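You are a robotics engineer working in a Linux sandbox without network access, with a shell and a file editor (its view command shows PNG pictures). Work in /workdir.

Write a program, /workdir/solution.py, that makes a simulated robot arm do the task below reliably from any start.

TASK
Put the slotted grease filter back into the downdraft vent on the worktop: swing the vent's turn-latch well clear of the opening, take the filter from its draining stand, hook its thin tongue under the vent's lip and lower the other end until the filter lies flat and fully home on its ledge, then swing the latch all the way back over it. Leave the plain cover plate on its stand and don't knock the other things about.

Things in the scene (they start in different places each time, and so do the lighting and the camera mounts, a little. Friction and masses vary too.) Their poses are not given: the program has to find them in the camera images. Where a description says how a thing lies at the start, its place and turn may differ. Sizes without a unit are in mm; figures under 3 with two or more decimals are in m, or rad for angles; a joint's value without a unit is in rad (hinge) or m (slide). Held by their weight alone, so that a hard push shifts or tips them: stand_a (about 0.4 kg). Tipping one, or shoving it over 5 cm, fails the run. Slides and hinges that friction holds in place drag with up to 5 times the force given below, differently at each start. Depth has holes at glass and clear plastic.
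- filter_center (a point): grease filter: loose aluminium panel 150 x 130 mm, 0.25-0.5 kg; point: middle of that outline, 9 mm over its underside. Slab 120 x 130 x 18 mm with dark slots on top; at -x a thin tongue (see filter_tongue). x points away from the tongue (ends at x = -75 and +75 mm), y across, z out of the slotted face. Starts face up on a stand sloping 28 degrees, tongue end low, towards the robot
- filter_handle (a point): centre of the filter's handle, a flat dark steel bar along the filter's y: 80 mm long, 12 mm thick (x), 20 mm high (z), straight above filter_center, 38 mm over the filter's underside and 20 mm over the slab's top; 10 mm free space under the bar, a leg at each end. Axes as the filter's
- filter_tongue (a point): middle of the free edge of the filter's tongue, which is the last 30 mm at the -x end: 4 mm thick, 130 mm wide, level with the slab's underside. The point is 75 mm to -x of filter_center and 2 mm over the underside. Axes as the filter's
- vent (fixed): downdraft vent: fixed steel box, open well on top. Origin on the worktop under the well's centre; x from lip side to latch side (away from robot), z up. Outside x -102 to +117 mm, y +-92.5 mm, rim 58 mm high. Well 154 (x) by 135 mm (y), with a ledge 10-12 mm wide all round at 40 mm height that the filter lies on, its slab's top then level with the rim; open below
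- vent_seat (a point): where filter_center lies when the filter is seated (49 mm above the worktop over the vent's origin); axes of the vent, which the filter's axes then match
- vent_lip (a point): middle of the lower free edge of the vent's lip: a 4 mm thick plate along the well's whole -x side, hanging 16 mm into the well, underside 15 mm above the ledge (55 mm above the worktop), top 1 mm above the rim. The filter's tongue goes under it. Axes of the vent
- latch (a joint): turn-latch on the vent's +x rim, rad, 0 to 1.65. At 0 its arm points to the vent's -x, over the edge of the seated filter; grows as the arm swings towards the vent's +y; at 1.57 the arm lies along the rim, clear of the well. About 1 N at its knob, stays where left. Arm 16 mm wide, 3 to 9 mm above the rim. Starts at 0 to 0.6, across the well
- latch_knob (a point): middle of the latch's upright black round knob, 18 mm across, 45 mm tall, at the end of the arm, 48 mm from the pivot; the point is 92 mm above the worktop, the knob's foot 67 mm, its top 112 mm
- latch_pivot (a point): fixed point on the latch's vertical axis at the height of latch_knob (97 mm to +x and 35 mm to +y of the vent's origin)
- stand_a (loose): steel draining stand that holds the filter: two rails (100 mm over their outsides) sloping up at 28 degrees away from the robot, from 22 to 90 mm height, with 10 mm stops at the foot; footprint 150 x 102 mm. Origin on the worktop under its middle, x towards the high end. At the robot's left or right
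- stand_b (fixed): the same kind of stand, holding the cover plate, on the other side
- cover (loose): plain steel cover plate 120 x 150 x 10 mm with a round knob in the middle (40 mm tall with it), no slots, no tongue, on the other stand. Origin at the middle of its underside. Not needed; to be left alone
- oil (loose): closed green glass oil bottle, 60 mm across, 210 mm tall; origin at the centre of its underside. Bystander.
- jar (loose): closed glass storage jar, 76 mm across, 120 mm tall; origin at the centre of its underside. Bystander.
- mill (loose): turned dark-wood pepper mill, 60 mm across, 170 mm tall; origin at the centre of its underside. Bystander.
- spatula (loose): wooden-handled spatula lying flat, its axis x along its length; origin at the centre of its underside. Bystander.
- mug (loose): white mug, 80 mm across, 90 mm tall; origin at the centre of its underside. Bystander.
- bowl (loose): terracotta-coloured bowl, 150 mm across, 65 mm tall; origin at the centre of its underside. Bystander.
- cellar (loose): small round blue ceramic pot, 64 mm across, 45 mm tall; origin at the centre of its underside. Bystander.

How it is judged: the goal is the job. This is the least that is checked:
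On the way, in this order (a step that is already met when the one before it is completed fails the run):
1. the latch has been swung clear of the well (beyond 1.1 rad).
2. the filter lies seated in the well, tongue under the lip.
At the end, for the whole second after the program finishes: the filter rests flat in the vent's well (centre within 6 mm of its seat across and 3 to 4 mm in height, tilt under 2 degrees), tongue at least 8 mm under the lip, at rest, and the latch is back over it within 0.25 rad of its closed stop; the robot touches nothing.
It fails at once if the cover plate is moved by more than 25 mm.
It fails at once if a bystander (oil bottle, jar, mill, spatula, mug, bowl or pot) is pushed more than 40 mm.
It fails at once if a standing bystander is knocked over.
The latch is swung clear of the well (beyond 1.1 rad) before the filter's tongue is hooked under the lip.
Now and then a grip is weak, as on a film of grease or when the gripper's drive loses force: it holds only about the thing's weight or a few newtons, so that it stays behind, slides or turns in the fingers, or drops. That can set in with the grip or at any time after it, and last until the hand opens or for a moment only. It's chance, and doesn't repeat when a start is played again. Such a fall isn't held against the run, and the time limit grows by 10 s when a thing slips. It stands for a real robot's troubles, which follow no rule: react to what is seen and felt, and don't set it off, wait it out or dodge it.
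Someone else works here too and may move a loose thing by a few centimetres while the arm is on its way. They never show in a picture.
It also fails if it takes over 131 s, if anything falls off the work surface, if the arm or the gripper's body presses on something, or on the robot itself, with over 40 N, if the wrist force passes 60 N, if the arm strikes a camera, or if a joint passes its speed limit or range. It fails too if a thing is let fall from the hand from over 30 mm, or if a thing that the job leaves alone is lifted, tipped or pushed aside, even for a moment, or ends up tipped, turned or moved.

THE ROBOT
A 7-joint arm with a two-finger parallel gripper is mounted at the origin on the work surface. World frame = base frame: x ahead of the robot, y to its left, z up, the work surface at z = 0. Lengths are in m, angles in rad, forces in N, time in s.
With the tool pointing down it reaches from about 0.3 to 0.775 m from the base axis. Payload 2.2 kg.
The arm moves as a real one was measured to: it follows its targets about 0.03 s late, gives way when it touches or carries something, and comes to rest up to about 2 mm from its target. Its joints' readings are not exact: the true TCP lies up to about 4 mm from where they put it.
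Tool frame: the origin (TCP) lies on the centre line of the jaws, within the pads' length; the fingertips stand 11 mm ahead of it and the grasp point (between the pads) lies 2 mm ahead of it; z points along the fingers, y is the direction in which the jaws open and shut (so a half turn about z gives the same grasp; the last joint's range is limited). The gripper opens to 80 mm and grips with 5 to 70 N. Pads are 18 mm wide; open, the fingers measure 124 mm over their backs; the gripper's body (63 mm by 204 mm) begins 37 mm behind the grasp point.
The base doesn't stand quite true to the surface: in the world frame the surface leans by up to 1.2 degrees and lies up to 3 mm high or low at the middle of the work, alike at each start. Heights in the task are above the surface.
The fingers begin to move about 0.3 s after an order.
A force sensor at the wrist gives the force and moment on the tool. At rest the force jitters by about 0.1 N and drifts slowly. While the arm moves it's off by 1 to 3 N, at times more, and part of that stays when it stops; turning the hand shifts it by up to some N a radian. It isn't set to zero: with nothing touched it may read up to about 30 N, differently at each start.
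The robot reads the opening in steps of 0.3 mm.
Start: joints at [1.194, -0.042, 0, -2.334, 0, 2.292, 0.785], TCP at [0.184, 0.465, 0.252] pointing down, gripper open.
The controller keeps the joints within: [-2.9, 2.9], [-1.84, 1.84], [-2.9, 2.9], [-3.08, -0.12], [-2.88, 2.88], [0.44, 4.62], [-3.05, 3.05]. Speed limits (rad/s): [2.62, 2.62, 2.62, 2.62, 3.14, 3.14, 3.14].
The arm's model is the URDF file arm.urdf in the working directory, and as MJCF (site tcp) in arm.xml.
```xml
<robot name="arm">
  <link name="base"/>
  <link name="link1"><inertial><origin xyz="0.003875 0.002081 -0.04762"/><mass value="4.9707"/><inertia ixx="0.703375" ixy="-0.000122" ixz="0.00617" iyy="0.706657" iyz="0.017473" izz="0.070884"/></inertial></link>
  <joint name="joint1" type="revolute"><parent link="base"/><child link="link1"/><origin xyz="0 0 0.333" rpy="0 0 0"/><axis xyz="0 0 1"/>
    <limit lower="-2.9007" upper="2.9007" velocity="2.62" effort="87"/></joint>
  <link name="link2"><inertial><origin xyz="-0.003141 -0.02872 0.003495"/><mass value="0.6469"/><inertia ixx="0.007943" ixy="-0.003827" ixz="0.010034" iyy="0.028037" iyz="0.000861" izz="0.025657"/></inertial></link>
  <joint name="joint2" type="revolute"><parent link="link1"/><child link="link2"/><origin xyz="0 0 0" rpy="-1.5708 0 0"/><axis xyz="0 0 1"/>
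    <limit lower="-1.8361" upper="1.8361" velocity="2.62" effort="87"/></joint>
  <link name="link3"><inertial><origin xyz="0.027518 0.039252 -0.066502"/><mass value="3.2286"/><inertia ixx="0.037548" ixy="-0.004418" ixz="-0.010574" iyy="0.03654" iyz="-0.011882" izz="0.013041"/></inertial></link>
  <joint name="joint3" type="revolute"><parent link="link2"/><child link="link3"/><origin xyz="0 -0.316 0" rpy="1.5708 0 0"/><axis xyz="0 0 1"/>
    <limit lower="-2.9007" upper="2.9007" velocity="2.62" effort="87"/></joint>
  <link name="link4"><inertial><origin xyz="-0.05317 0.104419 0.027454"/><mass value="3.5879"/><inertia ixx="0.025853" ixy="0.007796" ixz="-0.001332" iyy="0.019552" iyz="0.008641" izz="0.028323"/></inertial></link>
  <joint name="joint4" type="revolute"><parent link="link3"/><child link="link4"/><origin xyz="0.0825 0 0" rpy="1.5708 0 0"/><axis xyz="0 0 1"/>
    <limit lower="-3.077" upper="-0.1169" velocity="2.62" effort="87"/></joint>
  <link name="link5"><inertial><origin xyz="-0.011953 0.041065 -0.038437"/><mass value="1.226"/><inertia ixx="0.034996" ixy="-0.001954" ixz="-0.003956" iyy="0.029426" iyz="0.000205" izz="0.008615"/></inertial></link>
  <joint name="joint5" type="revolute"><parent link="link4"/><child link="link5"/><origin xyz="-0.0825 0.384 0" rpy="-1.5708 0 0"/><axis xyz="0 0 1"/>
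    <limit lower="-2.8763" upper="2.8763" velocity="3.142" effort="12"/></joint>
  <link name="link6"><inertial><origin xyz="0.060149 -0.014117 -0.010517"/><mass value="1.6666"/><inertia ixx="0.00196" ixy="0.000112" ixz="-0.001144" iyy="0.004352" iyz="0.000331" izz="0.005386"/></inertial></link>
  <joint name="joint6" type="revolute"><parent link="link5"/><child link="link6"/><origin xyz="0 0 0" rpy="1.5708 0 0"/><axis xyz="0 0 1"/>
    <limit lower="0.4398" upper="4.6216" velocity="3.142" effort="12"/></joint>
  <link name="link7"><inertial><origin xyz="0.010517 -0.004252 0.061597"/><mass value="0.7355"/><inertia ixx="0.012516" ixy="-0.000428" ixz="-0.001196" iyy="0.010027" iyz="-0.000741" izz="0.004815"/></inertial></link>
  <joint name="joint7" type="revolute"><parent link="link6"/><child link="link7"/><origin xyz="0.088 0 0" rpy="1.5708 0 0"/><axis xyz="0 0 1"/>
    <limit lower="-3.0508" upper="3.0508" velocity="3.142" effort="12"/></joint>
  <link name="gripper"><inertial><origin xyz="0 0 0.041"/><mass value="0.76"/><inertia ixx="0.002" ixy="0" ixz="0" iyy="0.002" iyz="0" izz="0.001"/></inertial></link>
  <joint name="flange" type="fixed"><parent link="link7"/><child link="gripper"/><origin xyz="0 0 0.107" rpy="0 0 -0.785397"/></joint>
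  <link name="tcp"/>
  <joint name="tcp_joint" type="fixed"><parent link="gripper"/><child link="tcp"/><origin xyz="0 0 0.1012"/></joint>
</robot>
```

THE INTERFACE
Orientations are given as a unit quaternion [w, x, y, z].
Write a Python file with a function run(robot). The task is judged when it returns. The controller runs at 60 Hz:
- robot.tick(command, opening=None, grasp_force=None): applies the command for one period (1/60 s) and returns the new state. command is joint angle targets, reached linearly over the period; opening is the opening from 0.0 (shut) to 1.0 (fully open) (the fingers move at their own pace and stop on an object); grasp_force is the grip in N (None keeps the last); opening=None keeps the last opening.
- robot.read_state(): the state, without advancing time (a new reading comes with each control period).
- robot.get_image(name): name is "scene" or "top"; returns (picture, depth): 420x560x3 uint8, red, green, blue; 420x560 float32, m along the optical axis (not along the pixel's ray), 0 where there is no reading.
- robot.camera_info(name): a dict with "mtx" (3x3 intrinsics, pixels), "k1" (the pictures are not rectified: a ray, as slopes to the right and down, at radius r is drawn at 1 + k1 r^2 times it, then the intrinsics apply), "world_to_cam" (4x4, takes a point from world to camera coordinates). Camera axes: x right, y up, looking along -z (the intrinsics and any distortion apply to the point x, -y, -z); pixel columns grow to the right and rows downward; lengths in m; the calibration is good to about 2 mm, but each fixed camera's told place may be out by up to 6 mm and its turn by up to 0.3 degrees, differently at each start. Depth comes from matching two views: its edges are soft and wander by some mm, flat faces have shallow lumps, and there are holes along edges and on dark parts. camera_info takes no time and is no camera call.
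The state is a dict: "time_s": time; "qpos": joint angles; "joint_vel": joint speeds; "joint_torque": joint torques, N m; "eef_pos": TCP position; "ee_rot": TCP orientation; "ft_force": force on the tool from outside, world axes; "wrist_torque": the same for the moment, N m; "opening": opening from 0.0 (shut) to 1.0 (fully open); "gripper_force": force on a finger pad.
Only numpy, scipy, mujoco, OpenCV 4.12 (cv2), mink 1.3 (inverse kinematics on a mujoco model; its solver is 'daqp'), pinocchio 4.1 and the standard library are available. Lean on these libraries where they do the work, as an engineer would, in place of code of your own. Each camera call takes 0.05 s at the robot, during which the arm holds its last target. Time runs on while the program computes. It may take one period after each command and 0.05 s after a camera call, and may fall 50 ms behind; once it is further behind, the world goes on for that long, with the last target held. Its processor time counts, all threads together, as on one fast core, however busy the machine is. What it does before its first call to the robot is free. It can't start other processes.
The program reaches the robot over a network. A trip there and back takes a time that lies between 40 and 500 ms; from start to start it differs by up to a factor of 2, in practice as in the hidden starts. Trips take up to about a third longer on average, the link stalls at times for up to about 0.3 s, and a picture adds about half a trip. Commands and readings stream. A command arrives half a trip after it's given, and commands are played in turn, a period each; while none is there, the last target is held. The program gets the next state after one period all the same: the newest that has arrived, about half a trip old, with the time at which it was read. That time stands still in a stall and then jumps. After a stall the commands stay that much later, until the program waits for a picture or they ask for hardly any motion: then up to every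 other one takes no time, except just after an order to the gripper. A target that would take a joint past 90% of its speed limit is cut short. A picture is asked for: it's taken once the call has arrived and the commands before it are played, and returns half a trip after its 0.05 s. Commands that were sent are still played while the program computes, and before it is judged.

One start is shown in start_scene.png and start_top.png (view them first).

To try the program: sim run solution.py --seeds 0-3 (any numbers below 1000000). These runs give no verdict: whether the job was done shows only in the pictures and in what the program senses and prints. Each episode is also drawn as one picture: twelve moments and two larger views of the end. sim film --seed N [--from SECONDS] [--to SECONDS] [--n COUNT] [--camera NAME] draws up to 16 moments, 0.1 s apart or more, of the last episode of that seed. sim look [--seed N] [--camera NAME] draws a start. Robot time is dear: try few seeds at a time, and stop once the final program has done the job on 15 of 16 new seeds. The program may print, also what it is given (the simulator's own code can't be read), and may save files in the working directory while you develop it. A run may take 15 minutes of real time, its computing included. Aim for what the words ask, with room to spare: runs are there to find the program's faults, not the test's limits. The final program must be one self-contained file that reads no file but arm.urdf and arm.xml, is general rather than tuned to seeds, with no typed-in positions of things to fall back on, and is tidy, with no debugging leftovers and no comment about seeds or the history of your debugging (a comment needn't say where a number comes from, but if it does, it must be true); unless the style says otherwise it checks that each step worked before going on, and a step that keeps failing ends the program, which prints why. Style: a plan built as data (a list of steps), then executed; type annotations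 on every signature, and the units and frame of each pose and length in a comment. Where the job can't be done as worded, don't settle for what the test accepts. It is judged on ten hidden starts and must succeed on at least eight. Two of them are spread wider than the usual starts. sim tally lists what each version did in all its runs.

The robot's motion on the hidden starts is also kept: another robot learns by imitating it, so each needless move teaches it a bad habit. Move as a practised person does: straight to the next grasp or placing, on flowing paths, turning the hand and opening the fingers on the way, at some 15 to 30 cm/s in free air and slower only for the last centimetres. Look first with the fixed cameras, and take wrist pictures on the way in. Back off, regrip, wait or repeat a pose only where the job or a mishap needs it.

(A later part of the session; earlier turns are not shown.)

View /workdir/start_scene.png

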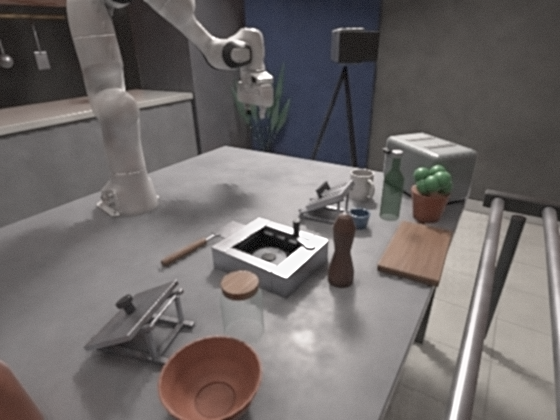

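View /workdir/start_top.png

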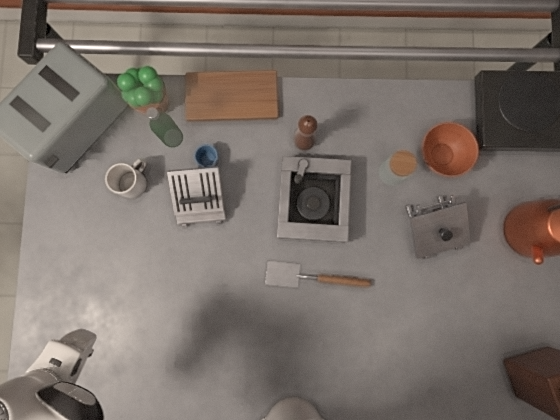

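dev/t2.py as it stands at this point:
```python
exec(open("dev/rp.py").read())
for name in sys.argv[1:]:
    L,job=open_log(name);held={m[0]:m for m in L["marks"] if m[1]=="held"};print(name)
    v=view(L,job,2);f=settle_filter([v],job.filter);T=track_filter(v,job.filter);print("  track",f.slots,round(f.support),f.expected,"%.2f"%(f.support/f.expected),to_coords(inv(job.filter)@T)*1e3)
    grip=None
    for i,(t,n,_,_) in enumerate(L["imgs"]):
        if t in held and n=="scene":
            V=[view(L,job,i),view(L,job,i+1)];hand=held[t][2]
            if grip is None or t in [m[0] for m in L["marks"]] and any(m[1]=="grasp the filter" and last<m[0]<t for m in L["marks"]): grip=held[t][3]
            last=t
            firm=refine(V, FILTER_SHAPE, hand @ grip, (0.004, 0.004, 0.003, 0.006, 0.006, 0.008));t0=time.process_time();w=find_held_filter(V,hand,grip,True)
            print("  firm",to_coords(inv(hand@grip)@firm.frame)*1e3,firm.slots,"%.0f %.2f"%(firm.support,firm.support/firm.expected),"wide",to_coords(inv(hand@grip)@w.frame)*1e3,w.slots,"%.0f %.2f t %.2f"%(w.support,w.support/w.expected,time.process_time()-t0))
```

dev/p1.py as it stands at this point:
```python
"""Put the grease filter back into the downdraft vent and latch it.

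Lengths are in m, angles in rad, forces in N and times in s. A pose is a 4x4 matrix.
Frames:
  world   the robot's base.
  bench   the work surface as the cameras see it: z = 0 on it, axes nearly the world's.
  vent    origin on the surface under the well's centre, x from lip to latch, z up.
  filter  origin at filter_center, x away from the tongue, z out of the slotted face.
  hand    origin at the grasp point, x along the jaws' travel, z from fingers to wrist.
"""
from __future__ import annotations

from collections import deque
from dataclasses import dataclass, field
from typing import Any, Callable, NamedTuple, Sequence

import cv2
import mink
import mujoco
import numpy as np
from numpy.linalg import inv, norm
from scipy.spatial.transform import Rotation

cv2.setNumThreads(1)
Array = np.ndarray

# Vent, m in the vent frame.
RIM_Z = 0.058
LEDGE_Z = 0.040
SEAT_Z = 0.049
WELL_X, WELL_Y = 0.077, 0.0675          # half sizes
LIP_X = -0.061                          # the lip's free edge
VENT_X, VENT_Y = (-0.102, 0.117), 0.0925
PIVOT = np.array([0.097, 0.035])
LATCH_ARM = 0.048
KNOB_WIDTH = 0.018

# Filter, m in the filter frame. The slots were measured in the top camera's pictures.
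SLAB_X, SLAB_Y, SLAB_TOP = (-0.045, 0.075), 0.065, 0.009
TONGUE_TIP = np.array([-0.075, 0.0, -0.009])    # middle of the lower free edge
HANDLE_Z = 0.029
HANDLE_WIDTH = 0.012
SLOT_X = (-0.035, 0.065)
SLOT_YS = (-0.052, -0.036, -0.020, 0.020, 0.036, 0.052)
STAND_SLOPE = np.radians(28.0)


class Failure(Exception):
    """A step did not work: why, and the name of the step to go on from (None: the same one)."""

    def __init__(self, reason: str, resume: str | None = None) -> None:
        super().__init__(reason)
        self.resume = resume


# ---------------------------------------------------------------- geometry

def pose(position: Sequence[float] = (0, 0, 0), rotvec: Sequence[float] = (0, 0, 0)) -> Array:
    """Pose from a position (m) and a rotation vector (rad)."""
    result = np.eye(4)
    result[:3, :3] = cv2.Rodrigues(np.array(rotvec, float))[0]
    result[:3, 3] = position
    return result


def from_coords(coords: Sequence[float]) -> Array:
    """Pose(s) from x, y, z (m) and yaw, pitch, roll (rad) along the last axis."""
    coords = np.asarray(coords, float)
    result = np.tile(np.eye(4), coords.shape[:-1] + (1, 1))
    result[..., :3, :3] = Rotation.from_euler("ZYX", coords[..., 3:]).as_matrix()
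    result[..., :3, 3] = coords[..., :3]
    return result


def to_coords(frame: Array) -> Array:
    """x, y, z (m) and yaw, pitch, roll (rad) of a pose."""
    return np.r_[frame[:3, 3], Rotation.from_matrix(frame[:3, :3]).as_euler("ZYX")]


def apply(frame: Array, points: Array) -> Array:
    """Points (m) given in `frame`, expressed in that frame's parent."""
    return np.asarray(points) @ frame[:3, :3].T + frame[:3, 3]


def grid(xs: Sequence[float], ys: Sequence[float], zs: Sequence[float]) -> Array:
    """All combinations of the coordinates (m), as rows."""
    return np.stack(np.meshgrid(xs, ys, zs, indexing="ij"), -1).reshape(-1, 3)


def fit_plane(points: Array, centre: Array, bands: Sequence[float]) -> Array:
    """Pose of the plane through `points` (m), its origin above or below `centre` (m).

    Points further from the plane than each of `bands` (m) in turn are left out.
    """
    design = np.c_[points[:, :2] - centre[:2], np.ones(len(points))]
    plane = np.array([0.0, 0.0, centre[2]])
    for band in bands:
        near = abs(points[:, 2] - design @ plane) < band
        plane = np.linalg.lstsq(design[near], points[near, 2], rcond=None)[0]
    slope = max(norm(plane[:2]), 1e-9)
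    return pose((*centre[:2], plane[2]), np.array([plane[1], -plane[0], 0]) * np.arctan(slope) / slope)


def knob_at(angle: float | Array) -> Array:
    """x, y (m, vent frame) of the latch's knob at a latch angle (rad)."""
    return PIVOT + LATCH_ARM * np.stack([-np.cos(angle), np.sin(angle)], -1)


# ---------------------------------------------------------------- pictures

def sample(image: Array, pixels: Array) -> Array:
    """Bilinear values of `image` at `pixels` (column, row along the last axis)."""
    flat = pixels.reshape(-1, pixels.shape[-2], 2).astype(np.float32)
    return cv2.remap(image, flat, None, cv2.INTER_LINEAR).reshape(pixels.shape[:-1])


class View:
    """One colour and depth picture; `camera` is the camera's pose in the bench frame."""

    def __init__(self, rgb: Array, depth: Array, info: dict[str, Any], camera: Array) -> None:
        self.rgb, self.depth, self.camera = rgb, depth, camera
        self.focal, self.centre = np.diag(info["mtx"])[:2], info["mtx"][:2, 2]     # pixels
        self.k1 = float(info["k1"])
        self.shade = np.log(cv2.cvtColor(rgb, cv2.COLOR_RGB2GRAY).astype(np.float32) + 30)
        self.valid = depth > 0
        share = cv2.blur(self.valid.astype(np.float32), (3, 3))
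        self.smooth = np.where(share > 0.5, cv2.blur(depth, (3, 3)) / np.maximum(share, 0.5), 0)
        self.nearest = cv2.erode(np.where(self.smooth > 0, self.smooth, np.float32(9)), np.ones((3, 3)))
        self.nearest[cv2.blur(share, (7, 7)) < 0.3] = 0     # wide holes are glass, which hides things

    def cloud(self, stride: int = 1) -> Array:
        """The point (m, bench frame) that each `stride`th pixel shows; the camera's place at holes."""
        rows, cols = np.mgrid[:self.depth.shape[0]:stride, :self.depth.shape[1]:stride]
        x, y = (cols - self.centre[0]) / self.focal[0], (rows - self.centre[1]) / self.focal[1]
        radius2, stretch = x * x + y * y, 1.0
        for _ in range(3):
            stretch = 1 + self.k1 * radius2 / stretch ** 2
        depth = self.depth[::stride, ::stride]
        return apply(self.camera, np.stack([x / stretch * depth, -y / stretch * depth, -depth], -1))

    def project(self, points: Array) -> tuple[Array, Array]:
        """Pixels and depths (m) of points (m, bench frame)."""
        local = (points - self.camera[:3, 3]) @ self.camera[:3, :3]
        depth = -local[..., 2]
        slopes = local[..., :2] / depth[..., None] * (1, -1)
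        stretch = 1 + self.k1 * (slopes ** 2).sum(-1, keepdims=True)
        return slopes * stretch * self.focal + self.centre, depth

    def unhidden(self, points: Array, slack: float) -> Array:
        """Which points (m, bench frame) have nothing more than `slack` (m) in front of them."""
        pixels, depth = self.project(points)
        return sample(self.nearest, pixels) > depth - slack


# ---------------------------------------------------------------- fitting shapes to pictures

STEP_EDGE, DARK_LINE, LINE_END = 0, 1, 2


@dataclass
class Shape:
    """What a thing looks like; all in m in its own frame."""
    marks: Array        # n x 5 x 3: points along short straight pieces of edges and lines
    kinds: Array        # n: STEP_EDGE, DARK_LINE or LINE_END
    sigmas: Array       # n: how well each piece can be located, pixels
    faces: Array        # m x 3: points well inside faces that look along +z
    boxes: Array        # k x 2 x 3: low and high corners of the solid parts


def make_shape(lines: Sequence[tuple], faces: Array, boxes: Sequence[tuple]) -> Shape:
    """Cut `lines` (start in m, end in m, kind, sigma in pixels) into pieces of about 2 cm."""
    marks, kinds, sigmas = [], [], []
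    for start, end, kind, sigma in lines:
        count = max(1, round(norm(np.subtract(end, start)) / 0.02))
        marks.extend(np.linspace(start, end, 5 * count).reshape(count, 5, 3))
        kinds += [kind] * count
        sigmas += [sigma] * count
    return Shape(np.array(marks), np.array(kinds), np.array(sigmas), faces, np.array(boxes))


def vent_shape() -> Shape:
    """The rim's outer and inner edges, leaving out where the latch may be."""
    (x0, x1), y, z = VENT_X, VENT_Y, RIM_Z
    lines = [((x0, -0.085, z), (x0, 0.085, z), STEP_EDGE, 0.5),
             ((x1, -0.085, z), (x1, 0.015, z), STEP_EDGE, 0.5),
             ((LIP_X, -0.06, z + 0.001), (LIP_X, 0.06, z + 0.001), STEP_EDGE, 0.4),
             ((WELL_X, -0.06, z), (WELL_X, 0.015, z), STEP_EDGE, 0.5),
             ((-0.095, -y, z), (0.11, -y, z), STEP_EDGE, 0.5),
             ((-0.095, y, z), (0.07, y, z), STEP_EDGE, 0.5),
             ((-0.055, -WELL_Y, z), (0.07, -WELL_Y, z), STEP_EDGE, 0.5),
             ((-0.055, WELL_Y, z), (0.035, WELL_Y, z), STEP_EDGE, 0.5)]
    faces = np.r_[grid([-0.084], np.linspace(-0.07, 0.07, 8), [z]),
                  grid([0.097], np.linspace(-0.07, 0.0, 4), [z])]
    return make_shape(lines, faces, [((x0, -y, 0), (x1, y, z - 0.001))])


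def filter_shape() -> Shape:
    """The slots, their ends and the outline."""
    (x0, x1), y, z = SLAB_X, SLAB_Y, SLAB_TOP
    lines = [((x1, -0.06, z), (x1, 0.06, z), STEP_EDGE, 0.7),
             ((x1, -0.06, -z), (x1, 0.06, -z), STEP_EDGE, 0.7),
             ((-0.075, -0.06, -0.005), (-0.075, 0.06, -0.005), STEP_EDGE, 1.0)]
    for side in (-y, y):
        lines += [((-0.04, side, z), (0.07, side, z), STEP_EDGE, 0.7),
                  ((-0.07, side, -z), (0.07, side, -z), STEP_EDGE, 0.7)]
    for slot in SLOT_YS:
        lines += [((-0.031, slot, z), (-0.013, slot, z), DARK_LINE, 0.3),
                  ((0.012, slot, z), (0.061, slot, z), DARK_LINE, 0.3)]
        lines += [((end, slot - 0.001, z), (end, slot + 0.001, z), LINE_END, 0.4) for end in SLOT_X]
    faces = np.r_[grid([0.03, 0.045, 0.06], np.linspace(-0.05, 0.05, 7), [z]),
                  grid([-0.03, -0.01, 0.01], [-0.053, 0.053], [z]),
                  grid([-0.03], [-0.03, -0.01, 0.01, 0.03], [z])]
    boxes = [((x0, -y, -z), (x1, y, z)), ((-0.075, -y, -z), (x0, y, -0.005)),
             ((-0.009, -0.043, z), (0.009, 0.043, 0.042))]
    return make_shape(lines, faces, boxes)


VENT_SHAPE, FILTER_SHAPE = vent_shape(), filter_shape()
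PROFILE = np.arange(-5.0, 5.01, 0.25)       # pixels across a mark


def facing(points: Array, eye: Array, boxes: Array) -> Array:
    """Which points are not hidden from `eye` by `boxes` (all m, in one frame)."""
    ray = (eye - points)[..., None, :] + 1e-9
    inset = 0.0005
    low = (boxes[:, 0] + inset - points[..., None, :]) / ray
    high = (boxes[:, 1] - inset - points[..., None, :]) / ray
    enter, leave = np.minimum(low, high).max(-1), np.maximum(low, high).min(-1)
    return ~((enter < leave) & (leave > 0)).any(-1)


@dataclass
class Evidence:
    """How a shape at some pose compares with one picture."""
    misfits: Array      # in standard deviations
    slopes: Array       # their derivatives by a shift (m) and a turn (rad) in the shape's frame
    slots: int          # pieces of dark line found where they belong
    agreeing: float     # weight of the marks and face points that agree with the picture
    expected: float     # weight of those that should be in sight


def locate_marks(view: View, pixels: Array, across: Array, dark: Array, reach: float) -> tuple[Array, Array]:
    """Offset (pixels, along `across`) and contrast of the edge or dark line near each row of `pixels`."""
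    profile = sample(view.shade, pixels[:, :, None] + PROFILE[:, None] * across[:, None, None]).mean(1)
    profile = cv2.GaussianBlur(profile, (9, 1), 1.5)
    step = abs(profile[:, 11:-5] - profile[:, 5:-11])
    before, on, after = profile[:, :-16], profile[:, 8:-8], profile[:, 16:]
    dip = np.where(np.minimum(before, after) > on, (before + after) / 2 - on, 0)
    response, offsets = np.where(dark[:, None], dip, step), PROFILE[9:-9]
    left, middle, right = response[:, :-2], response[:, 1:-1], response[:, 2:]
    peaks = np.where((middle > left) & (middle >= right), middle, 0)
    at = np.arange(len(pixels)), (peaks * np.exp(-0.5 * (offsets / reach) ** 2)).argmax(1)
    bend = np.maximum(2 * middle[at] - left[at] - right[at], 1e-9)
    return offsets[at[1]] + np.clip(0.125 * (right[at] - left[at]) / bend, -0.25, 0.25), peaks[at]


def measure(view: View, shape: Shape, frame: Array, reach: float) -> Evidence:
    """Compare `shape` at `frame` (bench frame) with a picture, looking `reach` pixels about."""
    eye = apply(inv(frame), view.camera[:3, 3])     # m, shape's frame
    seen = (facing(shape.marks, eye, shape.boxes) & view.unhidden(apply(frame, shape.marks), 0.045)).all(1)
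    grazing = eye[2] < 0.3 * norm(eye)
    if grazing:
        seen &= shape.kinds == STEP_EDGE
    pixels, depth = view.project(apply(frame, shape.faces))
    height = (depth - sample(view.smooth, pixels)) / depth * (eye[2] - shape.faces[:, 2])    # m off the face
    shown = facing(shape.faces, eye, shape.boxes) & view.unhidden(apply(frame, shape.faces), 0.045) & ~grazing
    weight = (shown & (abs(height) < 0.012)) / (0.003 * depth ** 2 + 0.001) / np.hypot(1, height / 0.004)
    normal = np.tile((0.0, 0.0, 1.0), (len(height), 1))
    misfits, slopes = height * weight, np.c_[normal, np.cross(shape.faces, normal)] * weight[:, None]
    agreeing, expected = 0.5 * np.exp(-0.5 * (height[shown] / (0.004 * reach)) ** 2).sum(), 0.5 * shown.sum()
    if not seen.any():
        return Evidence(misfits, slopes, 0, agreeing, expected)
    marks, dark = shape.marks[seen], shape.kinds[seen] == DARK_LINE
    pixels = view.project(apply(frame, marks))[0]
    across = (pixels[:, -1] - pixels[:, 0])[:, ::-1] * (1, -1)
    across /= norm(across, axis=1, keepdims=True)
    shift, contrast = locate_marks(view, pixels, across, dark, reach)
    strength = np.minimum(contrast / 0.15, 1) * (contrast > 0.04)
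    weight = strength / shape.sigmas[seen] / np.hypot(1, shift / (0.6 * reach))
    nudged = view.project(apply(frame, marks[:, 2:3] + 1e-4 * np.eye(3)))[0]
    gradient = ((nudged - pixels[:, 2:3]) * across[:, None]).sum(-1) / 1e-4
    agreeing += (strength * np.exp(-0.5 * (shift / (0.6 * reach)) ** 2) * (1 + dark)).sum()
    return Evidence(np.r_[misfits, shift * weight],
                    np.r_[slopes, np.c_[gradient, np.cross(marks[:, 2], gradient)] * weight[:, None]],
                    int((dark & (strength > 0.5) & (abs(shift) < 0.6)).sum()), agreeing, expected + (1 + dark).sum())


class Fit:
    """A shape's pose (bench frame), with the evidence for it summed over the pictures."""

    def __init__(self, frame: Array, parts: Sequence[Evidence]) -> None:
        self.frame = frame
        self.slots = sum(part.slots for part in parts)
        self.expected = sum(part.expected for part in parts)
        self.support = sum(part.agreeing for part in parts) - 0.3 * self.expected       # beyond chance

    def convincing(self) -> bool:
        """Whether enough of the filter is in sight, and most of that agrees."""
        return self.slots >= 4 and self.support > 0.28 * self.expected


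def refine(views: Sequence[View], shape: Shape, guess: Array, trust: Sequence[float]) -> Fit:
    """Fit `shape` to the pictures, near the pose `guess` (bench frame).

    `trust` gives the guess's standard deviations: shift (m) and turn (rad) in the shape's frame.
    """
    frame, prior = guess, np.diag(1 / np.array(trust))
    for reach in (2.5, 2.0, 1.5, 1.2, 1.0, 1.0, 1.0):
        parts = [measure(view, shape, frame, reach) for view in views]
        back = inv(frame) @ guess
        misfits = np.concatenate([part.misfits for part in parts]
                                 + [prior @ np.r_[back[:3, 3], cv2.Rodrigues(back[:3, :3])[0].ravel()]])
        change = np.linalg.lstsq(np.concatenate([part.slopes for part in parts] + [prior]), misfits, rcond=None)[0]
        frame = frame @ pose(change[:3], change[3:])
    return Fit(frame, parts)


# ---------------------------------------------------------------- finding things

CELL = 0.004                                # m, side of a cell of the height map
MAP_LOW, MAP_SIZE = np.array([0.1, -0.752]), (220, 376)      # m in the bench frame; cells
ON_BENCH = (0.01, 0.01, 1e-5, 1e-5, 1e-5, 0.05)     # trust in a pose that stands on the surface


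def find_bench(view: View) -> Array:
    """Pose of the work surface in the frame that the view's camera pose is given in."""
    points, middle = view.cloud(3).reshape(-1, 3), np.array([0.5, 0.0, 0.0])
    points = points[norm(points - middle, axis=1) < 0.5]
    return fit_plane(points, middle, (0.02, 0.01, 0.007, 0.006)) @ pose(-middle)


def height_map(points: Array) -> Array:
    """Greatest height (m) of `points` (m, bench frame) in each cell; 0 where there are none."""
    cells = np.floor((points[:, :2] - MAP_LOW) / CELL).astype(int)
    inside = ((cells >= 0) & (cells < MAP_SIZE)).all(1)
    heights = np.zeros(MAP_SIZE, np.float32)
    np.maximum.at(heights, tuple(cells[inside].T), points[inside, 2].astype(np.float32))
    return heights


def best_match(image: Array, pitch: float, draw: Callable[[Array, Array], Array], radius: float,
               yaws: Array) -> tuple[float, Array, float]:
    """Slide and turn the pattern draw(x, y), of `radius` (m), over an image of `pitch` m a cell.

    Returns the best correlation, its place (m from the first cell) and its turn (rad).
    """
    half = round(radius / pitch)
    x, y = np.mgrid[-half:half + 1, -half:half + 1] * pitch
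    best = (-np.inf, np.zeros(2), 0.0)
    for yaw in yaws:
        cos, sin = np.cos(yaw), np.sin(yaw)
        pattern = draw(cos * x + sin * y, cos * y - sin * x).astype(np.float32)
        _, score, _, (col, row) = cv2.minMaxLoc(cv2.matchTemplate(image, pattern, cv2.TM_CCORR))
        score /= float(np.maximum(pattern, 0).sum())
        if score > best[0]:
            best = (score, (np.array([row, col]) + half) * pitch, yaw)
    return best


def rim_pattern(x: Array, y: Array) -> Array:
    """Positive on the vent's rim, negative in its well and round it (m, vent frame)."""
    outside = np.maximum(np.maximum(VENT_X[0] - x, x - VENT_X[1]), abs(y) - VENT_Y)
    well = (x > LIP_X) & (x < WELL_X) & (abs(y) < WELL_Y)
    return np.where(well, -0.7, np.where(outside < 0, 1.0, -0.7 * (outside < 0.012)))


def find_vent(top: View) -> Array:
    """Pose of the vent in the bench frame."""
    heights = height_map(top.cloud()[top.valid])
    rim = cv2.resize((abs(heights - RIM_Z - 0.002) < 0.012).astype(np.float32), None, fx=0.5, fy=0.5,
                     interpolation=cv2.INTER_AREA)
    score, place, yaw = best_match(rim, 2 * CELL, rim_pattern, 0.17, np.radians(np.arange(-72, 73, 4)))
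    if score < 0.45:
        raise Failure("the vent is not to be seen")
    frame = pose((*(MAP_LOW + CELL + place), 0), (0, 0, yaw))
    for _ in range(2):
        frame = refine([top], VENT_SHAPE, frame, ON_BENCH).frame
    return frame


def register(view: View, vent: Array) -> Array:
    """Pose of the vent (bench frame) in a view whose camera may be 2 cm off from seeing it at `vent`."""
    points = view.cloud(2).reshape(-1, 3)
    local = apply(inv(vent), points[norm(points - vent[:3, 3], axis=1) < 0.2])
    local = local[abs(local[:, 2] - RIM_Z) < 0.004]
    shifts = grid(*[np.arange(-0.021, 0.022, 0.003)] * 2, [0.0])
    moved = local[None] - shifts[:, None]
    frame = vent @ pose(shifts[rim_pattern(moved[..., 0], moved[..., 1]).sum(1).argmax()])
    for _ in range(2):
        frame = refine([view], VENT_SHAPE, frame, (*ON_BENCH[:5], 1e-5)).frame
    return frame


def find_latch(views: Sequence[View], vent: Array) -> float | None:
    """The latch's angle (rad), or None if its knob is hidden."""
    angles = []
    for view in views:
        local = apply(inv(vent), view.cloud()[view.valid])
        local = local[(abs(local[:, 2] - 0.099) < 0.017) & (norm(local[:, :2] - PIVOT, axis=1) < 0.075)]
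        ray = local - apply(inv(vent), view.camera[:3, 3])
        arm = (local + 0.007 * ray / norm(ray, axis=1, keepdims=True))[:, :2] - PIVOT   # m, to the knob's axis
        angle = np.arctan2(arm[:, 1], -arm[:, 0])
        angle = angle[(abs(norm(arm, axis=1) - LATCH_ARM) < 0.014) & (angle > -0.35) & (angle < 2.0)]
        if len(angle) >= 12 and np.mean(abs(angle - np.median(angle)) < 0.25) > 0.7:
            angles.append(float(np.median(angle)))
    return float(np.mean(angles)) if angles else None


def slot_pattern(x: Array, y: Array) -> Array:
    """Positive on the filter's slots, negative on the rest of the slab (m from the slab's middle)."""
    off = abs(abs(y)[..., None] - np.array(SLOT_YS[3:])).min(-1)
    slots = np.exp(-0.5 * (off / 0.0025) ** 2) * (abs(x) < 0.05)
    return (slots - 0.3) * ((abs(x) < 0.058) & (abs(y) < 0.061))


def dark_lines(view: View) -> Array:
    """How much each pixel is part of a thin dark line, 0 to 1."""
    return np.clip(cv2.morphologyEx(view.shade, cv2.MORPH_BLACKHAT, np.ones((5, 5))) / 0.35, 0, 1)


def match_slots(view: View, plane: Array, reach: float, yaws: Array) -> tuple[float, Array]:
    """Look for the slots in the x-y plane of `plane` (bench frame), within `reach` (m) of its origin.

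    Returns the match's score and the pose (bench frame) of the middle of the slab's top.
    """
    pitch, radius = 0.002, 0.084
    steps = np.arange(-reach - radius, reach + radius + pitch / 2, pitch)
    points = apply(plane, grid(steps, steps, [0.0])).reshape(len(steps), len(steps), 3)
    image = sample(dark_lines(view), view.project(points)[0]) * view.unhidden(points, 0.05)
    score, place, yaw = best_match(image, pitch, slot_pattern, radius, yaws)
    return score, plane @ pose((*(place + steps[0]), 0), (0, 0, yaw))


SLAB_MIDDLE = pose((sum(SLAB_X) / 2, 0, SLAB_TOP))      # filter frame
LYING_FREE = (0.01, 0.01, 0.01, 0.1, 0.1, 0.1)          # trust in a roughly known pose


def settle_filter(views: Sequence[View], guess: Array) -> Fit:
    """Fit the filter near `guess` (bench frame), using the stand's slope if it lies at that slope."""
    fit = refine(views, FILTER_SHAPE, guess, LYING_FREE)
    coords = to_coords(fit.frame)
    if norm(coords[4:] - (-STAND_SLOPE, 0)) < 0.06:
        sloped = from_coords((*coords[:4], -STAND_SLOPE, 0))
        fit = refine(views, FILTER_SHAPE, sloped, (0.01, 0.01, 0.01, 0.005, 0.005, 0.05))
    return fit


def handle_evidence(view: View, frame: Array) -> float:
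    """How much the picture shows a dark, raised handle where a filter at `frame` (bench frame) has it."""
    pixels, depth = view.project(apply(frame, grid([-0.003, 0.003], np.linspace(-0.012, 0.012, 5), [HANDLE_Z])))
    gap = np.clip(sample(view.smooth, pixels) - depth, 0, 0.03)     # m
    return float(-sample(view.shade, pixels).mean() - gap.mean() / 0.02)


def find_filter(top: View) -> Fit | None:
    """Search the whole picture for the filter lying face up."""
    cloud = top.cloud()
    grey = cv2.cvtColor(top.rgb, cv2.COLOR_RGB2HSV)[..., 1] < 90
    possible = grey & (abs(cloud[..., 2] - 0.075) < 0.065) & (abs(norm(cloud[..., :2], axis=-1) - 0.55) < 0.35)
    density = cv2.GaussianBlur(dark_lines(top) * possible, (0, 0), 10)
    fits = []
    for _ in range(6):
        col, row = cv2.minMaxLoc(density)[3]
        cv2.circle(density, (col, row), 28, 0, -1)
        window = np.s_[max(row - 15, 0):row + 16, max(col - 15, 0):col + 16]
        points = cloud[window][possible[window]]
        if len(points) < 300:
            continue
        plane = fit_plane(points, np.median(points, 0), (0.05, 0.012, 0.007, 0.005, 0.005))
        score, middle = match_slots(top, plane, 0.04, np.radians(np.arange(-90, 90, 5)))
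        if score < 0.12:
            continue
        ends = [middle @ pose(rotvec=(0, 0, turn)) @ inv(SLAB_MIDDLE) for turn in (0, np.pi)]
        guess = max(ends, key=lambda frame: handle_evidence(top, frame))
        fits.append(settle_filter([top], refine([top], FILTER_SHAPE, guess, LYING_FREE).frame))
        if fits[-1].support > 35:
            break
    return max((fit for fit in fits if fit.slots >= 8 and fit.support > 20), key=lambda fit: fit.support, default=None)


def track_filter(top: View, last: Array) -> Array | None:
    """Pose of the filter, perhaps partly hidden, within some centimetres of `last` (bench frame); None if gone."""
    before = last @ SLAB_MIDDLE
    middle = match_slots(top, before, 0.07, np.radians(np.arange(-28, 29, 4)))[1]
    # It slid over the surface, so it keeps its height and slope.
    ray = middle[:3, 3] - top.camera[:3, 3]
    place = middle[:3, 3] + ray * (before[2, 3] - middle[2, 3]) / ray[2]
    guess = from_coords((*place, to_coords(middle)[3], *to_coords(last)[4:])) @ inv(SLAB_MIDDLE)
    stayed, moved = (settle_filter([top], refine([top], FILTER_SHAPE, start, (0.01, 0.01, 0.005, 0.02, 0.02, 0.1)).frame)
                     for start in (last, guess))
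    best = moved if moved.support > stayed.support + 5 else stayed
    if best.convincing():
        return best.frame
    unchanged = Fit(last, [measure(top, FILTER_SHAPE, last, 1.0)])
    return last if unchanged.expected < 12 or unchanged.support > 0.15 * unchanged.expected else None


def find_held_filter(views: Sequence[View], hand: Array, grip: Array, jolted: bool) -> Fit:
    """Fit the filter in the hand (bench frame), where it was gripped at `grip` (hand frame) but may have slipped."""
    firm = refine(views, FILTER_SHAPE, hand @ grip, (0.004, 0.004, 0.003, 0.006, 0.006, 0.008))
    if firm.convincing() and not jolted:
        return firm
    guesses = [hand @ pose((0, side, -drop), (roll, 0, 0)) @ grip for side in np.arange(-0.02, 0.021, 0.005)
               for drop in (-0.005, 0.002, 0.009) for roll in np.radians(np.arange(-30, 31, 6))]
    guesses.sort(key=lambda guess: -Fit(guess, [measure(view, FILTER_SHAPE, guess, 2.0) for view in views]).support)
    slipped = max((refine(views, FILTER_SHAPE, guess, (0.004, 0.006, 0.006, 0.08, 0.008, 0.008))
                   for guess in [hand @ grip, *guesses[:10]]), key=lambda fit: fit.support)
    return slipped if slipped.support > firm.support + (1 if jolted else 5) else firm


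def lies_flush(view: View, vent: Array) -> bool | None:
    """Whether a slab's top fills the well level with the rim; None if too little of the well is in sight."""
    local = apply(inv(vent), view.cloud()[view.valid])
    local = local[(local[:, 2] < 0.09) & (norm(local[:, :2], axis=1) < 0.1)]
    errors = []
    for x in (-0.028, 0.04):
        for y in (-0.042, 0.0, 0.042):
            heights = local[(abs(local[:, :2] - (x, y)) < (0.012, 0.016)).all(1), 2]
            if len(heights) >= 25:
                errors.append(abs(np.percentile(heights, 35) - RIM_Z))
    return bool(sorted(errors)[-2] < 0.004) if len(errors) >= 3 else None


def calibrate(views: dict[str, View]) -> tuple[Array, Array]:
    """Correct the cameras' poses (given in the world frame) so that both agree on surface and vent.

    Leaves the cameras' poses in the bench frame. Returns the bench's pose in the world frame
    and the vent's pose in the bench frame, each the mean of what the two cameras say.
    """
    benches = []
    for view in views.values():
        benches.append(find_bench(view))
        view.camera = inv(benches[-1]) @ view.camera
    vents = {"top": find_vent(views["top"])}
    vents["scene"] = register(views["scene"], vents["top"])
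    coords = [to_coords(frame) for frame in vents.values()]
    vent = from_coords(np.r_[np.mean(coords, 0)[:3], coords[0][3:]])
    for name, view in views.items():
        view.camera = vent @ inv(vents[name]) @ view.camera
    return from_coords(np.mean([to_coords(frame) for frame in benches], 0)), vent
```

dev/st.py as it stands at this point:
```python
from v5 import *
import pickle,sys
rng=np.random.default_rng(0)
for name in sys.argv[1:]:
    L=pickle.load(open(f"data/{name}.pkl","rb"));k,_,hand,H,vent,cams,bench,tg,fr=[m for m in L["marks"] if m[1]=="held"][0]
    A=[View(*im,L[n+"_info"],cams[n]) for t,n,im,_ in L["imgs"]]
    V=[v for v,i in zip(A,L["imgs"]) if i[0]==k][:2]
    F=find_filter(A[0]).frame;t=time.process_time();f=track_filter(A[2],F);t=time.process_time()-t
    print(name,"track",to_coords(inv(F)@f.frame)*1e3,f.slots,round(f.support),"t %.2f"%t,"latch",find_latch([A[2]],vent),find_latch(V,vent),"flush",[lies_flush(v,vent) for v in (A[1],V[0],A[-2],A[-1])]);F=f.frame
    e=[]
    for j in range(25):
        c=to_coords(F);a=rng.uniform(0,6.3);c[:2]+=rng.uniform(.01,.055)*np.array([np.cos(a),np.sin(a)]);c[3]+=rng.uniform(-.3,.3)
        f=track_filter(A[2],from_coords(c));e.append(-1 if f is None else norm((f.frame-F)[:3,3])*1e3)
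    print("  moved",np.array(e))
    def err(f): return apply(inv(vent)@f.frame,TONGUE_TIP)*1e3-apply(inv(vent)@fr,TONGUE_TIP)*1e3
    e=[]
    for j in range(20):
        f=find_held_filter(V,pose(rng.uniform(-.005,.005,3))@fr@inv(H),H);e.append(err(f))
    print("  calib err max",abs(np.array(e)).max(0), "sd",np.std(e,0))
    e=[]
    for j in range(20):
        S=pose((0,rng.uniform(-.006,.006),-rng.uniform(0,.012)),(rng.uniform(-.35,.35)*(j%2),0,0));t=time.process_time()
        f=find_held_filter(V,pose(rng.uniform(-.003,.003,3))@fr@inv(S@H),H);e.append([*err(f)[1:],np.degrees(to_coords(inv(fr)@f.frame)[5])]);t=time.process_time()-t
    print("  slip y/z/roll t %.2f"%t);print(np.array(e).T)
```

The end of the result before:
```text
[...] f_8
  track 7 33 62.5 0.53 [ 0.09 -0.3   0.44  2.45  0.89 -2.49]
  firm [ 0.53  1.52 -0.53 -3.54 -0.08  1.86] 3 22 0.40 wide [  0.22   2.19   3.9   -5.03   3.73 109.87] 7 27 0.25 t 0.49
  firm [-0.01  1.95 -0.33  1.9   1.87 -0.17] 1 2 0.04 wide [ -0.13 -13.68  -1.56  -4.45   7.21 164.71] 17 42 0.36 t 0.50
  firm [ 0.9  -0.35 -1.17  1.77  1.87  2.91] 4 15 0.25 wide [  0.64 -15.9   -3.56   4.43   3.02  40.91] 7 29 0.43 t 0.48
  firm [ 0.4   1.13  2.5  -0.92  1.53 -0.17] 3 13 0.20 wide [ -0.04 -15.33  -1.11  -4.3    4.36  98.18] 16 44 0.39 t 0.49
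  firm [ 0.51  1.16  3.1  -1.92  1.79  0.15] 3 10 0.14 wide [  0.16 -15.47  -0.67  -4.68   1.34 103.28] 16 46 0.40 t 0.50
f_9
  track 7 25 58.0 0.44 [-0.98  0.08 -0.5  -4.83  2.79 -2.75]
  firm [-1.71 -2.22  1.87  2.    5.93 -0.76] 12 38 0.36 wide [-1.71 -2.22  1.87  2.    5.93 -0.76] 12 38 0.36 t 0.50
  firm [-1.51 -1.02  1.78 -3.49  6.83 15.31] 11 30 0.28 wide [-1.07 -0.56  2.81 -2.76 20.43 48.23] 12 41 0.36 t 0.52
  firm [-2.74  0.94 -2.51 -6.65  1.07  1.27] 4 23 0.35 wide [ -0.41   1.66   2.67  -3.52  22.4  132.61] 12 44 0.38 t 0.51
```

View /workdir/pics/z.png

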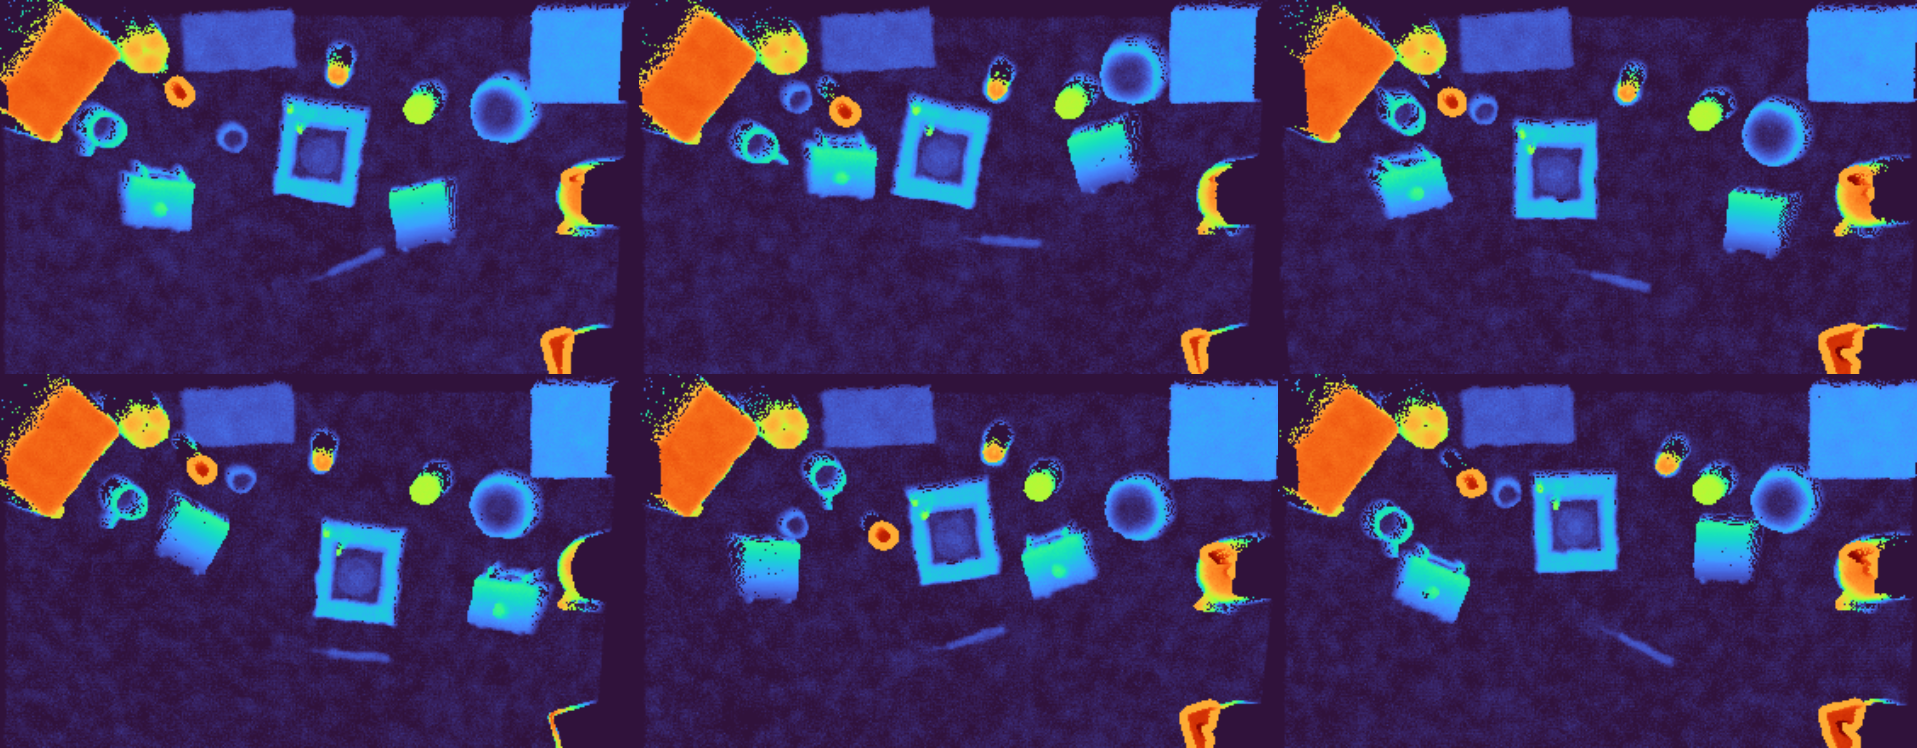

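```bash
cd /workdir; python - <<'E'
def rep(a,b):
    global s
    assert s.count(a)==1,a
    s=s.replace(a,b)
s=open("dev/p1.py").read()
rep('''    grazing = eye[2] < 0.3 * norm(eye)
    if grazing:
        seen &= shape.kinds == STEP_EDGE
''','''    face_on = np.clip((eye[2] / norm(eye) - 0.12) / 0.25, 0, 1)     # a face seen edge-on shows little
''')
rep("    shown = facing(shape.faces, eye, shape.boxes) & view.unhidden(apply(frame, shape.faces), 0.045) & ~grazing\n    weight = (shown & (abs(height) < 0.012))","    shown = face_on * (facing(shape.faces, eye, shape.boxes) & view.unhidden(apply(frame, shape.faces), 0.045))\n    weight = shown * (abs(height) < 0.012)")
rep("0.5 * np.exp(-0.5 * (height[shown] / (0.004 * reach)) ** 2).sum()","0.5 * shown @ np.exp(-0.5 * (height / (0.004 * reach)) ** 2)")
rep("    strength = np.minimum(contrast / 0.15, 1) * (contrast > 0.04)\n","    shown = np.where(shape.kinds[seen] == STEP_EDGE, 1, face_on)\n    strength = shown * np.minimum(contrast / 0.15, 1) * (contrast > 0.04)\n")
rep("expected + (1 + dark).sum())","expected + shown @ (1 + dark))")
a=s.index("    firm = refine(");b=s.index("def lies_flush")
s=s[:a]+'''    def search(sides: Sequence[float], count: int) -> Fit:
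        guesses = [hand @ pose((0, side, -drop), (roll, 0, 0)) @ grip for side in sides
                   for drop in (-0.004, 0.002, 0.009) for roll in np.radians(np.arange(-30, 31, 6))]
        guesses.sort(key=lambda guess: -Fit(guess, [measure(view, FILTER_SHAPE, guess, 2.0) for view in views]).support)
        return max((refine(views, FILTER_SHAPE, guess, (0.004, 0.006, 0.006, 0.08, 0.008, 0.008))
                    for guess in [hand @ grip, *guesses[:count]]), key=lambda fit: fit.support)

    firm = refine(views, FILTER_SHAPE, hand @ grip, (0.004, 0.004, 0.003, 0.006, 0.006, 0.008))
    slipped = search([0.0], 3) if firm.convincing() and not jolted else search(np.arange(-0.02, 0.021, 0.005), 10)
    return slipped if slipped.support > firm.support + (1 if jolted else 6) else firm


'''+s[b:]
rep("self.support > 0.28 * self.expected","self.support > 0.25 * self.expected")
open("dev/p1.py","w").write(s)
s=open("dev/st.py").read()
rep("f=track_filter(A[2],F);","f=settle_filter([A[2]],track_filter(A[2],F));")
rep("norm((f.frame-F)[:3,3])","norm((f-F)[:3,3])")
s=s.replace("H),H);","H),H,False);")
open("dev/st.py","w").write(s)
E
export OMP_NUM_THREADS=1; python dev/t2.py b_1 b_2 b_4 b_5 f_7 f_8 f_9 | grep -v track; python dev/st.py b_1 b_2 b_4 b_5 f_7 f_8 f_9 2>&1| grep -v track
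```

```text
b_1
  firm [-3.94 -2.83  2.36  0.67  1.72 -1.52] 5 29 0.28 wide [-3.94 -2.83  2.36  0.67  1.72 -1.52] 5 29 0.28 t 0.51
b_2
  firm [-2.54  3.76 -0.68  0.87  1.41  6.74] 9 39 0.38 wide [-2.45  4.   -0.25 -0.28  3.6  22.67] 10 41 0.40 t 0.52
b_4
  firm [-4.4   4.07 -0.72 -3.28  3.6   1.77] 7 30 0.27 wide [-5.06  4.29 -0.69 -5.39  5.95  7.47] 6 36 0.31 t 0.53
b_5
  firm [-2.29 -2.61 -0.23 -5.01  6.48 -2.92] 9 39 0.36 wide [ -2.35  -2.68  -0.25  -4.61   8.76 -11.12] 11 40 0.37 t 0.52
f_7
  firm [-3.47 -2.33 -0.88 -0.95  1.66  1.8 ] 5 29 0.32 wide [-3.47 -2.33 -0.88 -0.95  1.66  1.8 ] 5 29 0.32 t 0.52
f_8
  firm [ 0.37  1.36 -0.28 -3.03  0.04  4.45] 3 27 0.32 wide [ 0.33  1.89  0.17 -6.14  0.02 30.39] 6 32 0.34 t 0.52
  firm [0.11 2.   0.1  2.65 0.74 1.43] 3 3 0.03 wide [ -0.13 -13.68  -1.56  -4.45   7.21 164.71] 17 42 0.36 t 0.50
  firm [ 0.9  -0.35 -1.16  1.77  2.02  3.02] 4 15 0.23 wide [  0.71 -15.69  -0.12   4.65   5.5  102.81] 7 32 0.37 t 0.50
  firm [ 0.3   1.14  1.64 -1.07  1.49  0.68] 3 11 0.12 wide [ -0.12 -15.29  -1.2   -4.63   2.85  94.08] 14 41 0.39 t 0.51
  firm [ 0.58  1.28  2.9  -0.73  1.63  1.72] 4 11 0.12 wide [  0.24 -15.39  -0.73  -4.37   0.76 100.68] 14 43 0.41 t 0.52
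f_9
  firm [-1.69 -2.28  1.7   2.12  3.99 -0.8 ] 9 35 0.37 wide [-1.69 -2.28  1.7   2.12  3.99 -0.8 ] 9 35 0.37 t 0.51
  firm [-1.64 -1.08  1.69 -5.43  3.9   9.86] 11 25 0.26 wide [-1.12 -0.59  2.71 -3.06 18.73 47.29] 12 39 0.36 t 0.51
  firm [-2.66  0.95 -2.47 -6.72  1.65  3.25] 5 25 0.28 wide [ -0.78   1.62   2.56  -4.37  20.18 131.28] 11 41 0.38 t 0.52
  moved [0. 0. 0. 0. 0. 0. 0. 0. 0. 0. 0. 0. 0. 0. 0. 0. 0. 0. 0. 0. 0. 0. 0. 0. 0.]
  calib err max [0.2 0.1 0.4] sd [0.1 0.  0.2]
  slip y/z/roll t 0.51
[[-0.2 -0.1 -0.1 -0.1 -0.1 -0.1 -0.1 -0.1 -0.2 -0.4 -0.  -0.1 -0.  -0.1 -0.2 -0.2 -0.1 -0.1 -0.1 -0.2]
 [ 1.2 -0.3 -0.  -0.1 -0.2 -0.2  0.1 -0.1  1.3 -0.2 -0.2 -0.1  0.1 -0.1 -0.2 -0.1  0.1 -0.2  0.5 -0.2]
 [-0.  -0.4 -0.1 -0.3 -0.3 -0.4 -0.1 -0.1 -0.  -1.  -0.1 -0.3 -0.1 -0.3 -0.5 -0.4 -0.1 -0.3 -0.  -0.4]]
  moved [0. 0. 0. 0. 0. 0. 0. 0. 0. 0. 0. 0. 0. 0. 0. 0. 0. 0. 0. 0. 0. 0. 0. 0. 0.]
  calib err max [0.4 0.1 0.2] sd [0.1 0.  0.1]
  slip y/z/roll t 0.51
[[-0.  -0.   0.  -0.  -0.1 -0.  -0.  -0.  -0.   0.1 -0.  -0.   0.   0.  -0.  -0.  -0.  -0.  -0.  -0. ]
 [ 0.1 -0.1 -0.  -0.1  0.2 -0.1 -0.1 -0.1 -0.1  0.3 -0.1 -0.1  0.  -0.1 -0.1 -0.1 -0.  -0.1 -0.1 -0.1]
 [-0.  -0.1 -0.  -0.1 -0.  -0.1 -0.1 -0.1 -0.1  0.4 -0.1 -0.1 -0.  -0.1 -0.1 -0.1 -0.  -0.1 -0.1 -0.1]]
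  moved [0.  0.  0.  0.  0.  0.  0.  0.  0.  0.1 0.  0.  0.  0.  0.  0.  0.  0.  0.  0.  0.  0.  0.  0.  0. ]
  calib err max [0.8 0.4 0.2] sd [0.1 0.  0.1]
  slip y/z/roll t 0.49
[[0.4 0.5 0.4 0.5 0.3 0.5 0.5 0.5 0.5 0.5 0.5 0.5 0.5 0.5 0.5 0.5 0.5 0.6 0.3 0.5]
 [0.2 0.3 0.1 0.2 0.3 0.2 0.3 0.3 0.3 0.4 0.4 0.4 0.2 0.3 0.4 0.2 0.3 0.6 0.1 0.4]
 [0.3 0.3 0.1 0.3 0.2 0.3 0.3 0.3 0.3 0.4 0.4 0.3 0.3 0.3 0.3 0.3 0.3 0.6 0.1 0.4]]
  moved [ 0.  15.6  0.   0.   0.   0.   0.   0.   0.   0.   0.   0.   0.  15.6  0.   0.   0.   0.   0.   0.   0.   0.   0.   0.   0. ]
  calib err max [0.5 0.1 0.4] sd [0.1 0.  0.1]
  slip y/z/roll t 0.47
[[ 0.  -0.   0.   0.   0.1 -0.4  0.1  0.   0.1  0.   0.   0.   0.   0.   0.  -0.6  0.1  0.   0.1  0. ]
 [ 0.5  0.2  0.3  0.4  0.4  0.2  0.4  0.4  0.2  0.4  0.5  0.4  0.5  0.5  0.5  0.3  0.4  0.5  0.2  0.5]
 [-0.1 -0.3 -0.1 -0.2 -0.1 -1.4 -0.1 -0.2 -0.1 -0.1 -0.1 -0.2 -0.2 -0.2 -0.2 -2.  -0.1 -0.2 -0.1 -0.2]]
  moved [0. 0. 0. 0. 0. 0. 0. 0. 0. 0. 0. 0. 0. 0. 0. 0. 0. 0. 0. 0. 0. 0. 0. 0. 0.]
  calib err max [0.6 0.2 1. ] sd [0.1 0.1 0.2]
  slip y/z/roll t 0.47
[[ 0.1 -0.1 -0.2  1.7  0.2  0.2 -0.1  0.   0.1  0.  -0.1  2.  -0.2  0.2  0.1  0.2  0.2  0.2  0.   0.2]
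 [ 0.8  0.3  1.   6.6  1.   0.8  0.9  0.8  0.8  0.7  0.7  8.8  0.8  1.   1.6  0.9  1.   0.8  1.1  1. ]
 [ 0.1 -0.6  0.1  6.9  0.5  0.3  0.1  0.3  0.1  0.2  0.1  9.4  0.1  0.5  0.2  0.5  0.5  0.2  0.1  0.5]]
  moved [0. 0. 0. 0. 0. 0. 0. 0. 0. 0. 0. 0. 0. 0. 0. 0. 0. 0. 0. 0. 0. 0. 0. 0. 0.]
  calib err max [0.4 0.6 0.4] sd [0.1 0.1 0.2]
  slip y/z/roll t 0.48
[[ 0.3  0.3  0.4  0.3  0.4  0.3  0.6  0.4  0.6  0.4  0.3  0.4  0.5  0.3  0.3  0.3  0.4  0.3  0.3  0.3]
 [-0.1 -0.3  0.6 -0.3 -0.4 -0.5  0.4 -0.3 -0.1 -0.3 -0.2 -0.3 -0.3 -0.3 -0.4 -0.3  0.  -0.2 -0.3 -0.3]
 [-0.5 -0.5 -0.1 -0.5 -0.5 -0.7 -0.1 -0.3 -0.1 -0.5 -0.5 -0.3 -0.1 -0.6 -0.6 -0.5 -0.1 -0.6 -0.5 -0.4]]
  moved [0. 0. 0. 0. 0. 0. 0. 0. 0. 0. 0. 0. 0. 0. 0. 0. 0. 0. 0. 0. 0. 0. 0. 0. 0.]
  calib err max [0.3 0.3 0.4] sd [0.  0.  0.1]
  slip y/z/roll t 0.49
[[-0.3 -0.3 -0.2 -0.3 -0.3 -0.  -0.2 -0.2 -0.2 -0.3 -0.3 -0.3 -0.2 -0.2 -0.3 -0.2 -0.3 -0.3 -0.3 -0.3]
 [ 0.4  0.4  0.3  0.5  0.4  0.8  0.3  0.4  0.7  0.4  0.4  0.4  0.4  0.6  0.5  0.4  0.4  0.4  0.5  0.4]
 [-0.1 -0.1 -0.  -0.  -0.1  0.6 -0.   0.   0.  -0.1 -0.  -0.1 -0.   0.1 -0.  -0.1 -0.1 -0.1 -0.  -0.1]]
```

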